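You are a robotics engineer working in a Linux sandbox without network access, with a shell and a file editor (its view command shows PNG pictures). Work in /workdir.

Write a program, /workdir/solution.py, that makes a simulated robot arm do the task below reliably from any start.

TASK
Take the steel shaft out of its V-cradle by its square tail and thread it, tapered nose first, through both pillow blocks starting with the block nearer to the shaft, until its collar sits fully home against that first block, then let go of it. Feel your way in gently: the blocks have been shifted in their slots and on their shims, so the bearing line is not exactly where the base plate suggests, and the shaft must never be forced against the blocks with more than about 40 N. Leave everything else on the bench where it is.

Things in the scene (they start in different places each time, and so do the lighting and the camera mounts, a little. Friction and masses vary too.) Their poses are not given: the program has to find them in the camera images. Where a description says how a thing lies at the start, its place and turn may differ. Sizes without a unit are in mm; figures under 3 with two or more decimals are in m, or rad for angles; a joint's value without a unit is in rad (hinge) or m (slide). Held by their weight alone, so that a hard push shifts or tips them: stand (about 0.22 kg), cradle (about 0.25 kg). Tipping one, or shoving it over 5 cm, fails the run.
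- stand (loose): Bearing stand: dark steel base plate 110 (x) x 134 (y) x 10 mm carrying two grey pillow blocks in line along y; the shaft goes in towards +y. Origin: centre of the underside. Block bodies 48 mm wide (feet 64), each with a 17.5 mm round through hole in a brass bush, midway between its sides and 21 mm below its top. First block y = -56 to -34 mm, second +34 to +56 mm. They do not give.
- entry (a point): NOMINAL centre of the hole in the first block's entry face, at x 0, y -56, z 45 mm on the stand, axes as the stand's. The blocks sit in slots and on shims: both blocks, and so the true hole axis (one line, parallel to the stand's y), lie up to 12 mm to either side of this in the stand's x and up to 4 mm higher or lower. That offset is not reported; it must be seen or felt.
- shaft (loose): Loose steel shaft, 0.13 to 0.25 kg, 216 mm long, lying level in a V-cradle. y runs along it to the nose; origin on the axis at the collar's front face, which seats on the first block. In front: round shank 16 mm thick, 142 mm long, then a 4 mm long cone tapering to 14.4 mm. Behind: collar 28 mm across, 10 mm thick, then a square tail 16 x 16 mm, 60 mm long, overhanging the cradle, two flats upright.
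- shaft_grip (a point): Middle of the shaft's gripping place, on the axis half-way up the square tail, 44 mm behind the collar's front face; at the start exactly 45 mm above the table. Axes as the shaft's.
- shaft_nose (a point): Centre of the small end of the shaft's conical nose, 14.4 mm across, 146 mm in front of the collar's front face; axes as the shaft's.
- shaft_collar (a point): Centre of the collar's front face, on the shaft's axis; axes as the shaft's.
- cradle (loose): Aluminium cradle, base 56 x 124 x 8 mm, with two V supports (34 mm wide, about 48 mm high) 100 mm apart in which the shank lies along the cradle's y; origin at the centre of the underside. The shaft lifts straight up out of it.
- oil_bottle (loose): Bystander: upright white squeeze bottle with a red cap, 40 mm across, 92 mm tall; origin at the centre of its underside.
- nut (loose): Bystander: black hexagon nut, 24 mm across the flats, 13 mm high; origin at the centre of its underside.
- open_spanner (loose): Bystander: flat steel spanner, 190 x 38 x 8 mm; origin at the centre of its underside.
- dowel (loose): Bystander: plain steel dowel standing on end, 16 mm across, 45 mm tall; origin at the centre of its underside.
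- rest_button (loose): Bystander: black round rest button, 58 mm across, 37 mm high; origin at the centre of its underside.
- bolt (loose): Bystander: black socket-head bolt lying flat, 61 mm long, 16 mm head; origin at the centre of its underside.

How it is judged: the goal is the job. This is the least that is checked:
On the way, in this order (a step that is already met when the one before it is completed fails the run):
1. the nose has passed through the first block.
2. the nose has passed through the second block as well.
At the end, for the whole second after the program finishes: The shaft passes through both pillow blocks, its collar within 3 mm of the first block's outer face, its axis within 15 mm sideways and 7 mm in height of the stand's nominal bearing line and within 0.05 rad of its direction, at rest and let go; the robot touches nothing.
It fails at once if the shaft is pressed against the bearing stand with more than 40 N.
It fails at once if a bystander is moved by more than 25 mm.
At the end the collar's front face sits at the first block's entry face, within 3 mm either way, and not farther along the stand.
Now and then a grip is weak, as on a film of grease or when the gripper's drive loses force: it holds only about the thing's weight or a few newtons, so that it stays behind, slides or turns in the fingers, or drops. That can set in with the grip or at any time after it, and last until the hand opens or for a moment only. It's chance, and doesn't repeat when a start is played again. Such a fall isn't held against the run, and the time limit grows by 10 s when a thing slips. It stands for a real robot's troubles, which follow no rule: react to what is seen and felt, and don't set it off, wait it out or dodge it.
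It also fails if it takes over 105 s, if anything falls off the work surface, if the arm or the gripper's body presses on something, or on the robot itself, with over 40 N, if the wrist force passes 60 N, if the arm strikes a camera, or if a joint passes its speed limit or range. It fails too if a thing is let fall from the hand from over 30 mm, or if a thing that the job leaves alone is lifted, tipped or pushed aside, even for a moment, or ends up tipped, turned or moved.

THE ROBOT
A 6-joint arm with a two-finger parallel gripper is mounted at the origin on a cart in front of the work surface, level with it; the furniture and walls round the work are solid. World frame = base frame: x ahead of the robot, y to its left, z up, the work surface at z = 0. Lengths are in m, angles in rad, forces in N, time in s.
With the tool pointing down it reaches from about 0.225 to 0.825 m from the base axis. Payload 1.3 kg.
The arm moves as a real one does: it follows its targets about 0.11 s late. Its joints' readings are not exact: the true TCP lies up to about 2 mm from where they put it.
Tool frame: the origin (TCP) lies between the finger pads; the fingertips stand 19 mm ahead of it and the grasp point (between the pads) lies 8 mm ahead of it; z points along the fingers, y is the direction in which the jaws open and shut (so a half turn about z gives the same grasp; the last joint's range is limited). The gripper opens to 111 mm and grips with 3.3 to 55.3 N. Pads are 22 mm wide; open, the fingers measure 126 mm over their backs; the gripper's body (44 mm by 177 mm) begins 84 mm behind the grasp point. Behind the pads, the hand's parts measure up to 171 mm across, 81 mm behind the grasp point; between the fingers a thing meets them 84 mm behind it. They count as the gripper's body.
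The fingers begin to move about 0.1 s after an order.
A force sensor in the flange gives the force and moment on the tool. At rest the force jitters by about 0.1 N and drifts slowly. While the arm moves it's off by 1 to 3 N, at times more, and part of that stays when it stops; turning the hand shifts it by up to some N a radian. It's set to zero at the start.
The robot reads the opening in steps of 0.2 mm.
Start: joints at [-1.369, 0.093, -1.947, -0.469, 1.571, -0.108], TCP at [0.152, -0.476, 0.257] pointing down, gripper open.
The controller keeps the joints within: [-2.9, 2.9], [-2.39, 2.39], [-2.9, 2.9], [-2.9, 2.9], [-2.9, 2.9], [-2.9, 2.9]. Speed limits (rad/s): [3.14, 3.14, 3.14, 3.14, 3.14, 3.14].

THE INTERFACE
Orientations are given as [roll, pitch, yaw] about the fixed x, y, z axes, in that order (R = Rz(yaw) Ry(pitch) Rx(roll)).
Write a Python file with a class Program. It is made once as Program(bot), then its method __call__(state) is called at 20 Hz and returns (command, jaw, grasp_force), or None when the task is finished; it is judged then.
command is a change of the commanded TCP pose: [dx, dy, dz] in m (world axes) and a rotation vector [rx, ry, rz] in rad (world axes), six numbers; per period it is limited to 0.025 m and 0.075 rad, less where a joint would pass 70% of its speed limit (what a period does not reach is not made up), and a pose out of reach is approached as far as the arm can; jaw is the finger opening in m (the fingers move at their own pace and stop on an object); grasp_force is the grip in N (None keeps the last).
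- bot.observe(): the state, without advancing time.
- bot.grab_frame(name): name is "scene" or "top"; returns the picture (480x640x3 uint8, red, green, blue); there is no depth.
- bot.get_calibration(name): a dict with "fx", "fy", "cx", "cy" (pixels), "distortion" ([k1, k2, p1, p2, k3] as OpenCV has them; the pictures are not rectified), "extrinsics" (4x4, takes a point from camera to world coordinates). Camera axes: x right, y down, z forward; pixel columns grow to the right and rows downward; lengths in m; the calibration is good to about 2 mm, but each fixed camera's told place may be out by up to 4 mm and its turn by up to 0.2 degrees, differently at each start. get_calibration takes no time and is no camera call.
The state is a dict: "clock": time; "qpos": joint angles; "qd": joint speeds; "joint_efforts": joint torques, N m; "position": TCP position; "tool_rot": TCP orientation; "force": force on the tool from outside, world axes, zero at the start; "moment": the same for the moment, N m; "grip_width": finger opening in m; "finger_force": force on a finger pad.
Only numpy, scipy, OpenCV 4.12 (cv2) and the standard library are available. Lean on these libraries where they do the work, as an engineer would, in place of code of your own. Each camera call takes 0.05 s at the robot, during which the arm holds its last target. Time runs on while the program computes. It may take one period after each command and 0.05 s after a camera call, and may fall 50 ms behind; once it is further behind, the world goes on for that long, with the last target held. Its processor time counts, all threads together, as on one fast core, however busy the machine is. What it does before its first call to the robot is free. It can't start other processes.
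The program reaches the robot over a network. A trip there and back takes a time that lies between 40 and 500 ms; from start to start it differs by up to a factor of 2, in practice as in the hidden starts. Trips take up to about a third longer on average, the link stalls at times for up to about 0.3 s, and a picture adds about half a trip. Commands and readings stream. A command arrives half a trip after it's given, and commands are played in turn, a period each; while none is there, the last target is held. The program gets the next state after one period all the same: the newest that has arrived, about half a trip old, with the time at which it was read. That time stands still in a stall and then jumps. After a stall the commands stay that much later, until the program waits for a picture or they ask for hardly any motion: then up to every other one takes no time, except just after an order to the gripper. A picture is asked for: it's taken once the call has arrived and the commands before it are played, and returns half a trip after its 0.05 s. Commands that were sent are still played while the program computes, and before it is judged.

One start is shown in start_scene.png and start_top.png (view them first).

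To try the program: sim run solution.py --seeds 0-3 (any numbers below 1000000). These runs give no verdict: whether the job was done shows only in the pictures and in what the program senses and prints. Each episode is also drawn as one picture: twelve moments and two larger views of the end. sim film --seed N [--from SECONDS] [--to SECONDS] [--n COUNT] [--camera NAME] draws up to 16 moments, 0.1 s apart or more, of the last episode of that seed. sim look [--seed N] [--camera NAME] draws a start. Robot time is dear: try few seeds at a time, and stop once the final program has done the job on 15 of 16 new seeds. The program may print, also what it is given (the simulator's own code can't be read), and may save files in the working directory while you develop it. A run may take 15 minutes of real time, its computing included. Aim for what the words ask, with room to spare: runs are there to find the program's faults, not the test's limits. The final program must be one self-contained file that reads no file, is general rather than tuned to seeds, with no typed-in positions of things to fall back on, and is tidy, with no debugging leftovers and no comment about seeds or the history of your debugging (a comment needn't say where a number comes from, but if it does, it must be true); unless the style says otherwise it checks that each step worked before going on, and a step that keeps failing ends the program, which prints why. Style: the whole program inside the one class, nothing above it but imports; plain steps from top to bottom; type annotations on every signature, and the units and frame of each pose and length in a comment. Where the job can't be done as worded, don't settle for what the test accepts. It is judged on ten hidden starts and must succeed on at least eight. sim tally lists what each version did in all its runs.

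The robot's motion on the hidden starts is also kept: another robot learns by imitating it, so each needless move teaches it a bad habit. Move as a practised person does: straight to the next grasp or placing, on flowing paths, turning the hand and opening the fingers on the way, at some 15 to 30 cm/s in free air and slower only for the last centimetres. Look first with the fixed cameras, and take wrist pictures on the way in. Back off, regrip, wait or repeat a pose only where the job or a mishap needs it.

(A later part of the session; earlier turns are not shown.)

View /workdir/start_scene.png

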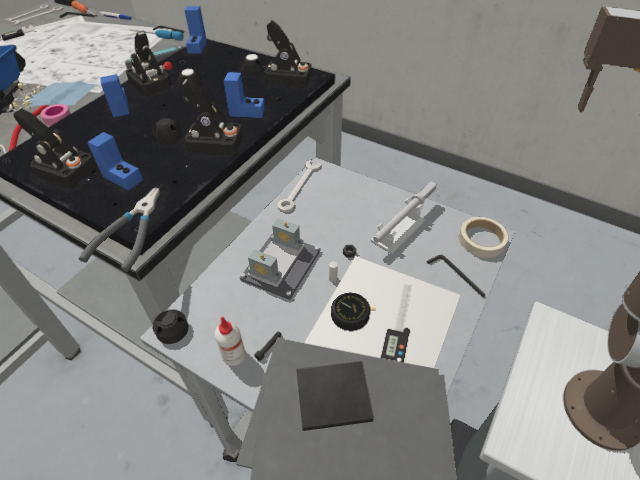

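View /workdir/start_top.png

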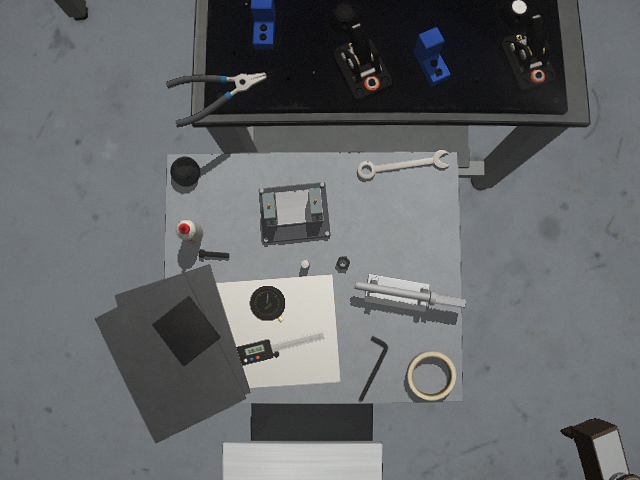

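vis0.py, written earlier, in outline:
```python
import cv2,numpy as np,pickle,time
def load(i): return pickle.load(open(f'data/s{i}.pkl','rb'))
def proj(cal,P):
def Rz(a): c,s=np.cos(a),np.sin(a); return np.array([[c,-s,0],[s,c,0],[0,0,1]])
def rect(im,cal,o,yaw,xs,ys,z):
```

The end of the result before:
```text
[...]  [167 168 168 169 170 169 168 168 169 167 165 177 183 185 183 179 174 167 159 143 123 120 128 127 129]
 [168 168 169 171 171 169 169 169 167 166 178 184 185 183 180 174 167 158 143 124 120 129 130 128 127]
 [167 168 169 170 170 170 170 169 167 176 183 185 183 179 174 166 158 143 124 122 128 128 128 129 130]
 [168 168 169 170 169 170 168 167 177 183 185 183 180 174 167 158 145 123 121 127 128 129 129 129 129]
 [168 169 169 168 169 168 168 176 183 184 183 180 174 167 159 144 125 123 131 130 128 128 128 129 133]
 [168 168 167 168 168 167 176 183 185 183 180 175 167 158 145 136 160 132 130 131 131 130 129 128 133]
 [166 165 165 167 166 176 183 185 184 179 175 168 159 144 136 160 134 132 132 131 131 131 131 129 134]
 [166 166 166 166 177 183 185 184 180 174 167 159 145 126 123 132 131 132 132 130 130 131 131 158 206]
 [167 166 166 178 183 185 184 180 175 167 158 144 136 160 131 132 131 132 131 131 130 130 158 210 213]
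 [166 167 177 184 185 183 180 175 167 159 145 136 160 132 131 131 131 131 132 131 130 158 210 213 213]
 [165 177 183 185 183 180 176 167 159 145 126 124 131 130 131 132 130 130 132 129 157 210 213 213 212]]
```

```bash
cd /workdir; cat > vis1.py <<'E'
from vis0 import *
from scipy.spatial.transform import Rotation as Rot
S=4
def box(x,y,z,labs):
    # labs: top, +x, -x, +y, -y
    (a,b),(c,d),(e,f)=x,y,z
    F=[[(a,c,f),(b,c,f),(b,d,f),(a,d,f)],[(b,c,e),(b,d,e),(b,d,f),(b,c,f)],[(a,d,e),(a,c,e),(a,c,f),(a,d,f)],[(b,d,e),(a,d,e),(a,d,f),(b,d,f)],[(a,c,e),(b,c,e),(b,c,f),(a,c,f)]]
    return [(labs+s,np.array(v,float)) for s,v in zip(('t','px','nx','py','ny'),F)]
def post(x,y,r,z,lab,n=10):
    a=np.arange(n)*2*np.pi/n; c=np.c_[x+r*np.cos(a),y+r*np.sin(a)]
    lo=np.c_[c,np.full(n,z[0])]; hi=np.c_[c,np.full(n,z[1])]
    return [(lab+'s',np.array([lo[i-1],lo[i],hi[i],hi[i-1]])) for i in range(n)]+[(lab+'t',hi)]
def disc(y,r,z,sg,lab,n=16):
    a=-sg*np.arange(n)*2*np.pi/n
    return [(lab,np.c_[r*np.cos(a),np.full(n,y),z+r*np.sin(a)])]
G0=dict(sx=49,sy=61,sr=4.3,sh=13,shx=34,shy=58,shz=14,ftz=24,rr=12.5,rp=.3,nr=3,nh=73,bx=28,br=3.5,bh=28,top=66)
def stand(dx,dz,g,cy):
    F=box((-55,55),(-67,67),(0,10),'plate')
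    for x in(-1,1):
        for y in(-1,1): F+=post(x*g['sx'],y*g['sy'],g['sr'],(10,g['sh']),'screw')
    M=box((-g['shx'],g['shx']),(-g['shy'],g['shy']),(10-dz,g['shz']),'shim')
    for y in ((-45,45) if cy[1]>0 else (45,-45)):
        M+=box((-32,32),(y-11,y+11),(g['shz'],g['ftz']),'blk')
        s=1 if cy[0]>0 else -1
        M+=post(-s*g['bx'],y,g['br'],(g['ftz'],g['bh']),'bolt')
        M+=box((-24,24),(y-11,y+11),(g['ftz'],g['top']),'blk')
        M+=post(s*g['bx'],y,g['br'],(g['ftz'],g['bh']),'bolt')
        for sg in(-1,1):
            M+=disc(y+sg*(11+g['rp']),g['rr'],45,sg,'ring%d'%sg)+disc(y+sg*(11+g['rp']),8.75,45,sg,'hole%d'%sg)
        M+=post(0,y,g['nr'],(g['top'],g['nh']),'nip')
    return F+[(l,v+[dx,0,dz]) for l,v in M]
class View:
    def __init__(s,im,cal,faces,R,t,pad=5):
        s.cal=cal
        c=R.T@(cal['extrinsics'][:3,3]-t)*1000
        s.vis=[i for i,(l,v) in enumerate(faces) if np.cross(v[1]-v[0],v[2]-v[1])@(c-v[0])>0]
        s.names=['bg']+sorted({faces[i][0] for i in s.vis})
        s.lab=[s.names.index(faces[i][0]) for i in s.vis]
        uv=proj(cal,np.vstack([v for l,v in faces])/1000@R.T+t)
        s.o=np.maximum(np.floor(uv.min(0)).astype(int)-pad,0); s.w,s.h=np.minimum(np.ceil(uv.max(0)).astype(int)+pad,[640,480])-s.o
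        s.raw=im[s.o[1]:s.o[1]+s.h,s.o[0]:s.o[0]+s.w]
        s.im=cv2.GaussianBlur(s.raw.astype(np.float32),(5,5),.7)
        s.L=len(s.names)
        s.idx=((np.arange(s.h*S)//S)[:,None]*s.w+(np.arange(s.w*S)//S))*s.L
    def cover(s,faces,R,t):
        vs=[faces[i][1] for i in s.vis]
        uv=proj(s.cal,np.vstack(vs)/1000@R.T+t)
        q=np.round(((uv-s.o+.5)*S-.5)*16).astype(np.int32)
        im=np.zeros((s.h*S,s.w*S),np.uint8); k=0
        for v,l in zip(vs,s.lab):
            cv2.fillConvexPoly(im,q[k:k+len(v)],l,8,4); k+=len(v)
        c=np.bincount((s.idx+im).ravel(),minlength=s.h*s.w*s.L).astype(np.float32).reshape(s.h,s.w,s.L)/S**2
        return cv2.GaussianBlur(c,(5,5),.75)
    def normal(s,fn,p,steps,local=2.5):
        C=s.cover(*fn(p)); A=C.reshape(-1,s.L); I=s.im.reshape(-1,3)
        m=cv2.dilate((C[...,0]<.5).astype(np.uint8),np.ones((7,7))).ravel().astype(np.float32); w=m
        for _ in range(3):
            Aw=A*w[:,None]; N=Aw.T@A+.05*np.eye(s.L); col=np.linalg.solve(N,Aw.T@(I-128)).astype(np.float32)+128
            r=I-A@col; w=m/(1+(r*r).mean(1)/15**2)
        F=np.broadcast_to(col,(s.h,s.w,s.L,3)).copy()
        if local:
          P=C**4; den=cv2.GaussianBlur(P,(0,0),local)+.01
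          for _ in range(2):
            r=s.im-np.einsum('hwl,hwlc->hwc',C,F)
            F+=cv2.GaussianBlur((P[...,None]*r[:,:,None]).reshape(s.h,s.w,-1),(0,0),local).reshape(F.shape)/den[...,None]
        s.model=np.einsum('hwl,hwlc->hwc',C,F); r=(s.im-s.model).reshape(-1,3)
        w=m/(1+(r*r).mean(1)/8**2)
        J=[]
        for k,h in enumerate(steps):
            e=np.zeros(len(p)); e[k]=h
            J.append(np.einsum('hwl,hwlc->hwc',s.cover(*fn(p+e))-s.cover(*fn(p-e)),F).reshape(-1,3)/(2*h))
        J=np.array(J); Jw=J*w[:,None]
        s.rms=np.sqrt(((r*r).mean(1)*m).sum()/m.sum())
        return Jw.reshape(len(p),-1)@J.reshape(len(p),-1).T, Jw.reshape(len(p),-1)@r.ravel()
def coarse_stand(d):
    cal=d['cal_top']; g=0.004
    xs=np.arange(.2,.85,g); ys=np.arange(-.45,.45,g)
    R=rect(cv2.GaussianBlur(d['top'][0][...,1],(0,0),1),cal,(0,0),0,xs,ys,.012).astype(np.float32)
    best=(-1,)
    u=np.arange(-22,23)*4.; X,Y=np.meshgrid(u,u,indexing='ij')
    for a in np.arange(-np.pi/2,np.pi/2,.08):
        x=np.abs(X*np.cos(a)+Y*np.sin(a)); y=np.abs(-X*np.sin(a)+Y*np.cos(a))
        T=np.where((x<55)&(y<67),-1,0)+np.where((x<32)&(y<56),np.where(y<34,1.4,.8),0)
        r=cv2.matchTemplate(R,cv2.GaussianBlur(T.astype(np.float32),(0,0),.7),cv2.TM_CCOEFF_NORMED)
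        _,mx,_,l=cv2.minMaxLoc(r)
        if mx>best[0]: best=(mx,xs[l[1]+22],ys[l[0]+22],a)
    return best
def show(views,name,f=6):
    rows=[]
    for v in views:
        r=np.hstack([v.im,v.model,128+3*(v.im-v.model)]).clip(0,255).astype(np.uint8)[...,::-1]
        rows.append(cv2.resize(r,None,fx=f,fy=f,interpolation=cv2.INTER_NEAREST))
    W=max(r.shape[1] for r in rows)
    cv2.imwrite(name,np.vstack([np.pad(r,((0,0),(0,W-r.shape[1]),(0,0))) for r in rows]))
def fit_stand(d,n,p,g,prior,its=10,local=2.5):
    cal=d['cal_'+n]; p=np.array(p,float); p0=p.copy()
    cy=Rz(p[2]).T@(cal['extrinsics'][:3,3]-[p[0]/1000,p[1]/1000,0])
    fn=lambda p:(stand(p[3],p[4],g,cy),Rz(p[2]),np.array([p[0],p[1],0])/1000)
    for it in range(its):
        v=View(d[n][0],cal,*fn(p))
        H,b=v.normal(fn,p,[.7,.7,.012,.7,.7],local if it>its//2 else 0); H=H/3000;b=b/3000
        P=np.diag(1/np.array(prior)**2)
        st=np.linalg.solve(H+P,b+P@(p0-p)); p+=st*(1.6 if it<its//2 else 1)
    return p,v,np.sqrt(np.diag(np.linalg.inv(H+P))),st
if __name__=='__main__':
    np.set_printoptions(precision=3,suppress=True,linewidth=200)
    out={};V=[]
    for i in range(16):
        d=load(i); c=coarse_stand(d)
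        p,v,sg,st=fit_stand(d,'top',[c[1]*1000,c[2]*1000,c[3],0,0],G0,[50,50,1,20,2],16)
        q,v2,sg2,st=fit_stand(d,'scene',p,G0,[50,50,1,20,4],16)
        print(i,np.array(c),p,q,q-p,v.rms,v2.rms); out[i]=(p,q)
        if i in(0,9): V+=[v,v2]
    print(sg,sg2)
    show(V,'m.png',5); pickle.dump(out,open('data/stand0.pk','wb'))
E
time OMP_NUM_THREADS=1 python3 vis1.py
```

View /workdir/m.png

```text
0 [ 0.66   0.652  0.094 -0.211] [651.622  98.209  -0.2     7.231  -3.11 ] [644.903  97.291  -0.2     7.84    2.166] [-6.719 -0.918  0.     0.609  5.276] 10.236266 5.3415937
1 [0.774 0.648 0.102 0.189] [651.316  99.767   0.18   -4.568  -1.774] [654.979  96.42    0.178  -4.031  -1.909] [ 3.663 -3.348 -0.002  0.537 -0.135] 5.7750783 5.9262714
2 [ 0.578  0.66   0.038 -0.131] [659.292  41.549  -0.163   2.5    -0.267] [652.821  45.713  -0.167   2.715   0.802] [-6.472  4.164 -0.003  0.216  1.07 ] 9.573673 7.1248846
3 [0.815 0.636 0.086 0.029] [641.378  86.976   0.035  -9.995   0.629] [643.545  90.003   0.033  -9.157  -1.227] [ 2.167  3.026 -0.002  0.838 -1.856] 6.5803947 6.0452013
4 [ 0.779  0.644  0.018 -0.211] [642.568  18.807  -0.172   2.661  -3.348] [646.958  17.134  -0.168   3.668  -1.919] [ 4.39  -1.673  0.004  1.007  1.428] 8.00642 5.7668366
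5 [ 0.821  0.616  0.006 -0.131] [622.362   3.645  -0.088  -9.424  -0.803] [623.588   3.867  -0.085  -4.869  -1.48 ] [ 1.226  0.221  0.004  4.555 -0.677] 9.747901 9.794483
6 [ 0.664  0.644  0.01  -0.051] [639.833  10.208  -0.048  11.367  -3.36 ] [642.641  10.441  -0.052  12.181   0.713] [ 2.807  0.233 -0.004  0.814  4.073] 5.750313 4.6292934
7 [ 0.796  0.608  0.062 -0.131] [609.307  63.719  -0.108  -5.047  -0.63 ] [604.637  64.267  -0.112  -4.271   1.164] [-4.67   0.548 -0.004  0.776  1.794] 5.823485 5.8033886
8 [0.587 0.656 0.066 0.109] [653.385  68.099   0.115   9.154  -3.321] [653.651  67.387   0.113  14.485  -0.994] [ 0.266 -0.713 -0.002  5.331  2.327] 8.017787 7.9052944
9 [0.798 0.636 0.046 0.109] [633.052  45.103   0.111   5.454  -2.507] [625.156  45.365   0.108   5.824   2.126] [-7.896  0.262 -0.003  0.369  4.634] 7.5097313 5.492174
10 [ 0.839  0.616  0.074 -0.131] [617.691  72.444  -0.141  -0.126  -0.596] [618.056  72.069  -0.141   0.987  -2.667] [ 0.365 -0.374  0.     1.113 -2.071] 6.5633774 4.497355
11 [ 0.675  0.64   0.082 -0.211] [643.907  84.448  -0.192  -7.325   0.149] [645.72   84.579  -0.188  -6.484   1.602] [1.814 0.131 0.005 0.841 1.453] 9.807952 6.837452
12 [ 0.797  0.604  0.106 -0.131] [605.788 107.137  -0.131  -3.971  -3.186] [605.066 103.025  -0.131  -2.417  -3.189] [-0.722 -4.112  0.     1.553 -0.003] 7.5937552 6.65252
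13 [ 0.739  0.644  0.118 -0.131] [648.471 116.997  -0.095 -10.293   1.319] [644.87  116.092  -0.1    -9.987   2.333] [-3.601 -0.905 -0.005  0.305  1.014] 5.519759 5.333249
14 [ 0.884  0.616 -0.002  0.109] [613.376  -2.751   0.146   3.126  -1.542] [616.009  -4.765   0.146   3.683   0.068] [ 2.633 -2.014 -0.     0.557  1.61 ] 8.051961 4.847038
15 [ 0.862  0.6    0.054 -0.211] [599.825  54.565  -0.183   1.399  -3.269] [597.92   50.737  -0.187   3.173  -3.614] [-1.906 -3.829 -0.003  1.774 -0.345] 6.8973656 7.6078753
[0.118 0.099 0.002 0.183 0.449] [0.099 0.108 0.002 0.201 0.143]

real	0m31.384s
user	0m29.753s
sys	0m1.540s
```

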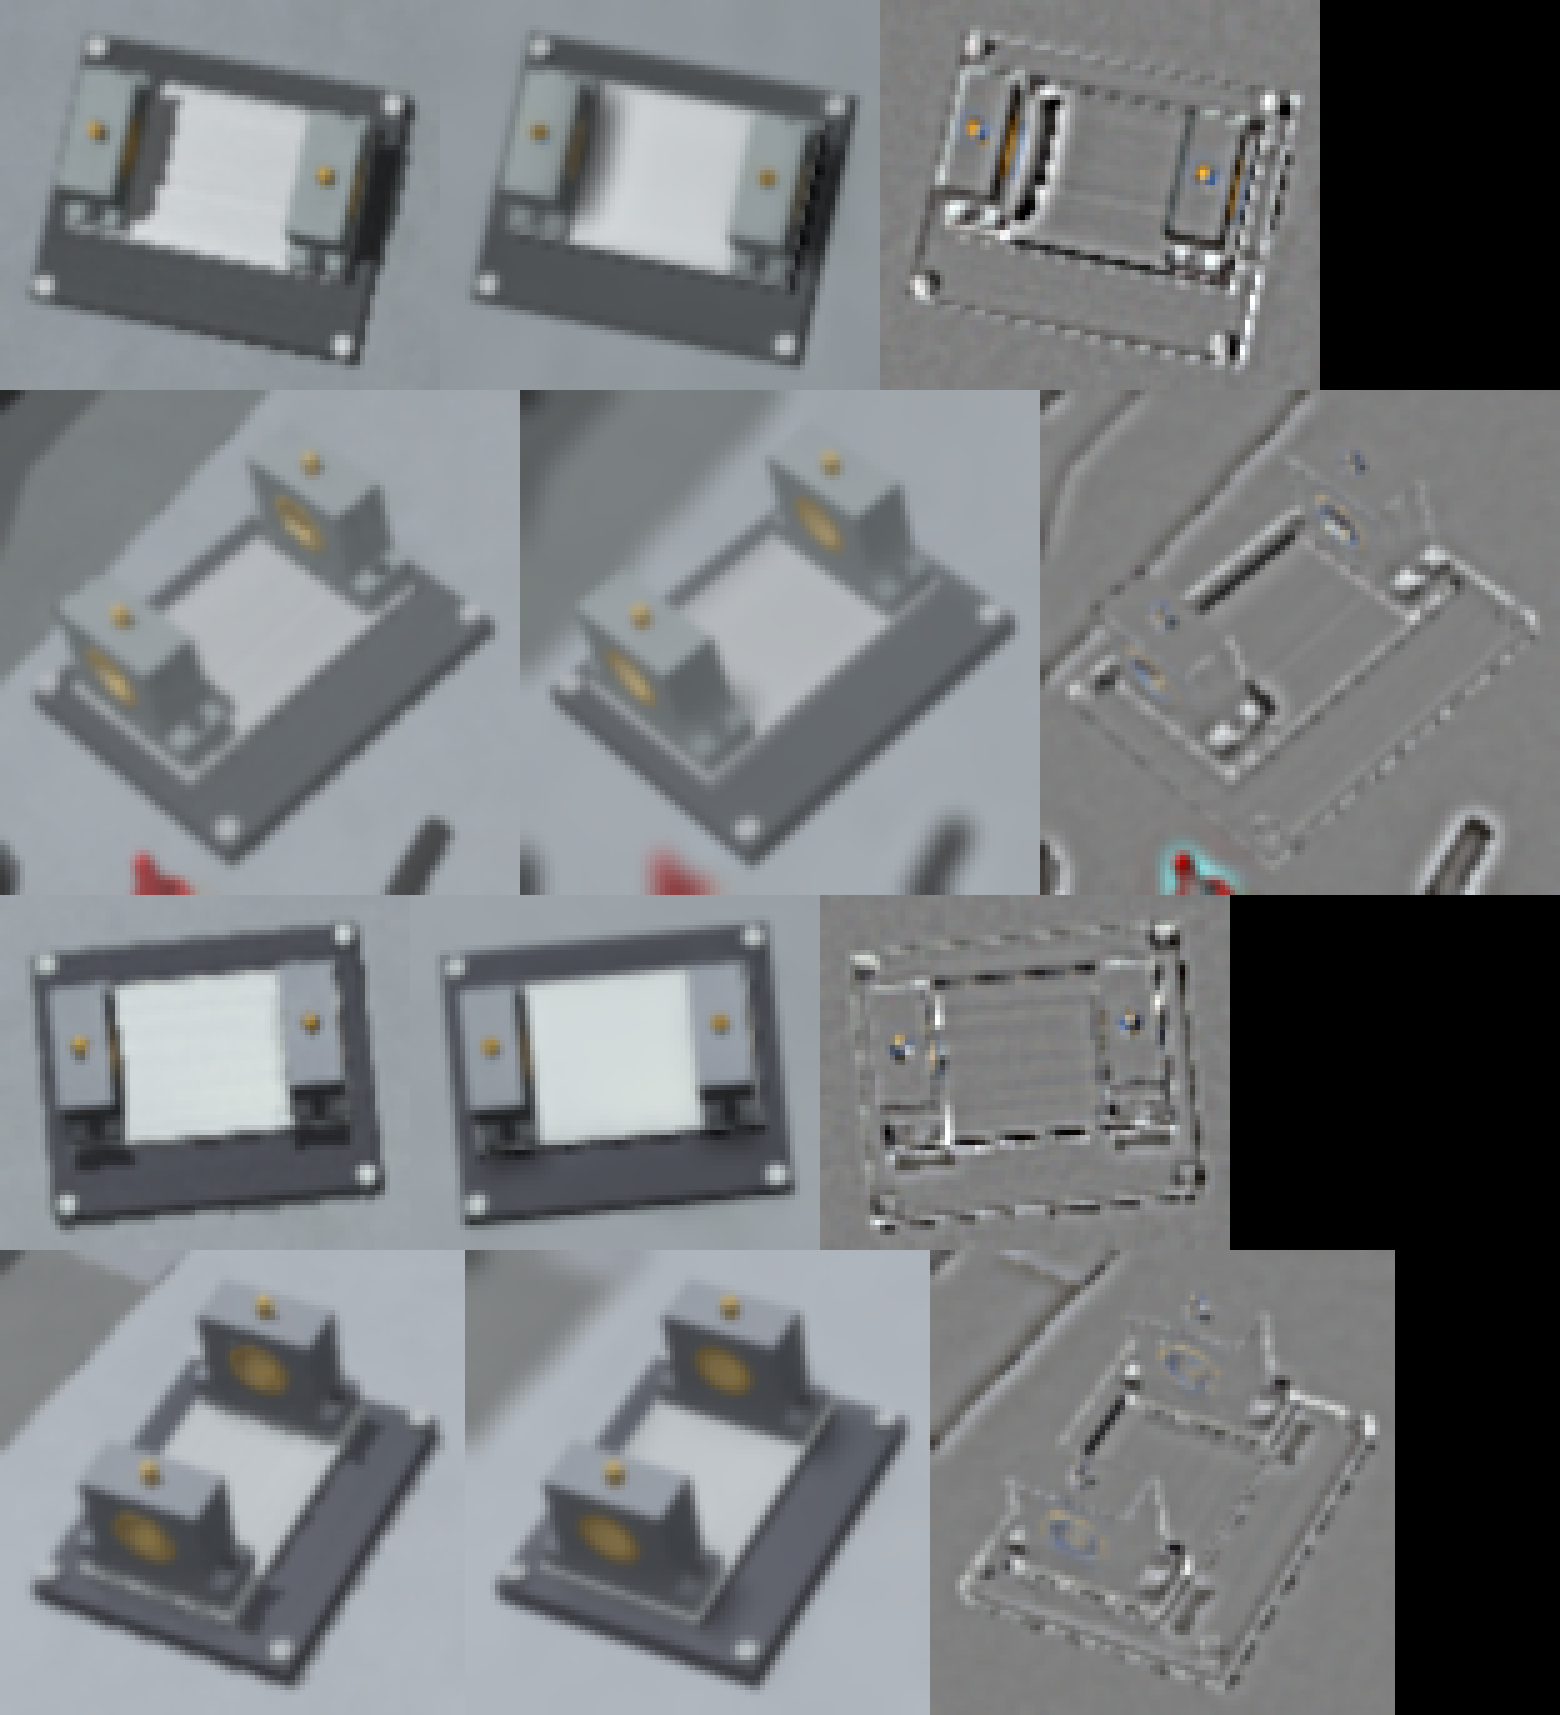

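```bash
cd /workdir; cat > geo.py <<'E'
from vis1 import *
import vis1
np.set_printoptions(precision=2,suppress=True,linewidth=200)
out=pickle.load(open('data/stand0.pk','rb'))
# mean rectified textures of the stand, in the blocks' frame
ims=[]
for n,k in(('top',0),('scene',1)):
    row=[]
    for z in(10,14,24,66):
        acc=0;c=0
        for i in range(16):
            if i in(5,8): continue
            d=load(i); p=out[i][k]; dz=out[i][1][4] if z>10 else 0; dx=p[3] if z>10 else 0
            o=np.array([p[0],p[1],0])+Rz(p[2])@[dx,0,0]
            acc=acc+rect(d[n][0],d['cal_'+n],o/1000,p[2],np.arange(-70,70.1,1/3)/1000,np.arange(-80,80.1,1/3)/1000,(z+dz)/1000).astype(float);c+=1
        im=(acc/c*1.2).clip(0,255).astype(np.uint8)
        im[::30,::3]=(255,0,0); im[::3,::30]=(255,0,0)
        row.append(im[...,::-1])
    ims.append(np.hstack(row))
row=[]
for ax,val in(('y',56),('y',-34),('x',-24),('x',-32)):
    acc=0;c=0
    for i in range(16):
        if i in(5,8): continue
        d=load(i); p=out[i][1]
        Z,U=np.meshgrid(np.arange(90,-10.1,-1/3),np.arange(-80,80.1,1/3),indexing='ij')
        P=np.stack([U,U*0+val,Z] if ax=='y' else [U*0+val,U,Z],-1)+[p[3],0,p[4]]
        uv=proj(d['cal_scene'],(P@Rz(p[2]).T+[p[0],p[1],0])/1000).astype(np.float32)
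        acc=acc+cv2.remap(d['scene'][0],uv,None,cv2.INTER_CUBIC).astype(float);c+=1
    im=(acc/c*1.3).clip(0,255).astype(np.uint8); im[::30,::3]=(255,0,0); im[::3,::30]=(255,0,0); row.append(im[...,::-1])
ims.append(np.hstack(row))
cv2.imwrite('m.png',np.vstack(ims))
E
python3 geo.py
cat > vis2.py <<'E'
from vis1 import *
def coarse_shaft(d,z=.045,nb=5):
    cal=d['cal_top']; g=0.002
    im=np.log(cv2.GaussianBlur(d['top'][0].astype(np.float32).mean(2),(0,0),.5)+20)
    u=np.arange(-200,201)*g; c=np.array([.5,0])
    R0=rect(im,cal,c,0,u,u,z)
    res=[]
    for a in np.arange(-np.pi/2,np.pi/2,.035):
        M=cv2.getRotationMatrix2D((200,200),-np.degrees(a),1)
        R=cv2.warpAffine(R0,M,(401,401))
        gx=np.abs(cv2.Sobel(R,-1,0,1,ksize=3))/8; gy=np.abs(cv2.Sobel(R,-1,1,0,ksize=3))/8
        side=np.clip((gx-gy)/.04,-1,1); end=np.clip((gy-gx)/.04,-1,1); rough=np.minimum(gy/.04,1)
        def at(A,h,w,i,j):
            B=cv2.blur(A,(w,h)); return B
        sh=lambda A,i,j: np.roll(A,(-i,-j),(0,1))
        s1=cv2.blur(side,(69,1)); s2=cv2.blur(side,(27,1)); r1=cv2.blur(rough,(65,5)); r2=cv2.blur(rough,(25,5)); f2=cv2.blur(np.minimum(gx/.04,1),(25,3)); e=cv2.blur(end,(1,7)); e2=cv2.blur(end,(1,11)); s3=cv2.blur(side,(4,1))
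        for sg in(1,-1):
            sc=sh(s1,4,36*sg)+sh(s1,-4,36*sg)+.6*(sh(s2,4,-20*sg)+sh(s2,-4,-20*sg))-2*sh(r1,0,36*sg)-sh(r2,0,-20*sg)-sh(f2,0,-20*sg)+.3*(sh(e,0,73*sg)+sh(e,0,-35*sg)+sh(e2,0,0)+sh(e2,0,-5*sg)+sh(s3,7,-2*sg)+sh(s3,-7,-2*sg))
            _,mx,_,l=cv2.minMaxLoc(sc)
            P=Rz(a)[:2,:2]@[u[l[1]],u[l[0]]]+c
            res.append((mx,P[0],P[1],a if sg>0 else a+np.pi))
    res.sort(reverse=True); keep=[]
    for r in res:
        if all(np.hypot(r[1]-k[1],r[2]-k[2])>.015 or abs(r[3]-k[3])>.2 for k in keep): keep.append(r)
    return np.array(keep[:nb])
if __name__=='__main__':
    np.set_printoptions(precision=3,suppress=True,linewidth=200)
    T=[];out={}
    for i in range(16):
        d=load(i);t=time.time(); r=coarse_shaft(d); print(i,r[0],r[1],time.time()-t); out[i]=r[0]
        T.append(rect(d['top'][0],d['cal_top'],r[0,1:3],r[0,3],np.arange(-40,40,.5)/1000,np.arange(-80,160,.5)/1000,.045)[...,::-1])
    cv2.imwrite('m2.png',np.vstack([np.hstack(T[i:i+4]) for i in range(0,16,4)])); pickle.dump(out,open('data/shaft0.pk','wb'))
E
OMP_NUM_THREADS=1 python3 vis2.py
```

View /workdir/m.png

View /workdir/m2.png

```text
0 [ 3.012  0.797 -0.333  0.004] [ 2.936  0.797 -0.257  3.146] 0.9043893814086914
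1 [ 3.153  0.43  -0.272  0.074] [ 3.05   0.791 -0.333  0.004] 0.8874056339263916
2 [ 2.787  0.797 -0.353  0.004] [ 2.779  0.799 -0.257  3.146] 0.9016091823577881
3 [ 2.962  0.795 -0.333  0.004] [ 2.869  0.795 -0.257  3.146] 0.9004161357879639
4 [ 3.093  0.787 -0.333  0.004] [ 2.915  0.788 -0.257  3.111] 0.9114298820495605
5 [ 3.366  0.443 -0.25   0.004] [ 3.001  0.793 -0.257  3.146] 1.0592575073242188
6 [ 2.934  0.797 -0.257  3.146] [ 2.929  0.797 -0.333  0.004] 0.9347670078277588
7 [ 3.101  0.797 -0.333  0.004] [ 2.963  0.461 -0.308  0.109] 0.9238464832305908
8 [ 2.916  0.794 -0.329 -0.031] [ 2.893  0.402 -0.251 -0.276] 0.9591639041900635
9 [ 3.061  0.801 -0.333  0.004] [ 2.886  0.416 -0.233 -0.241] 0.9488906860351562
10 [ 3.096  0.461 -0.283 -0.031] [ 3.044  0.795 -0.257  3.146] 0.9210801124572754
11 [ 2.936  0.789 -0.333  0.004] [ 2.91   0.789 -0.257  3.146] 0.898735761642456
12 [ 3.115  0.474 -0.215  0.249] [ 3.083  0.793 -0.333  0.004] 0.9274501800537109
13 [ 2.884  0.796 -0.253  3.111] [ 2.774  0.797 -0.295  3.146] 0.9093923568725586
14 [ 3.023  0.795 -0.257  3.146] [ 2.971  0.425 -0.288 -0.451] 0.9095916748046875
15 [ 3.328  0.473 -0.292  0.389] [ 3.086  0.795 -0.333  0.004] 0.9222362041473389
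```

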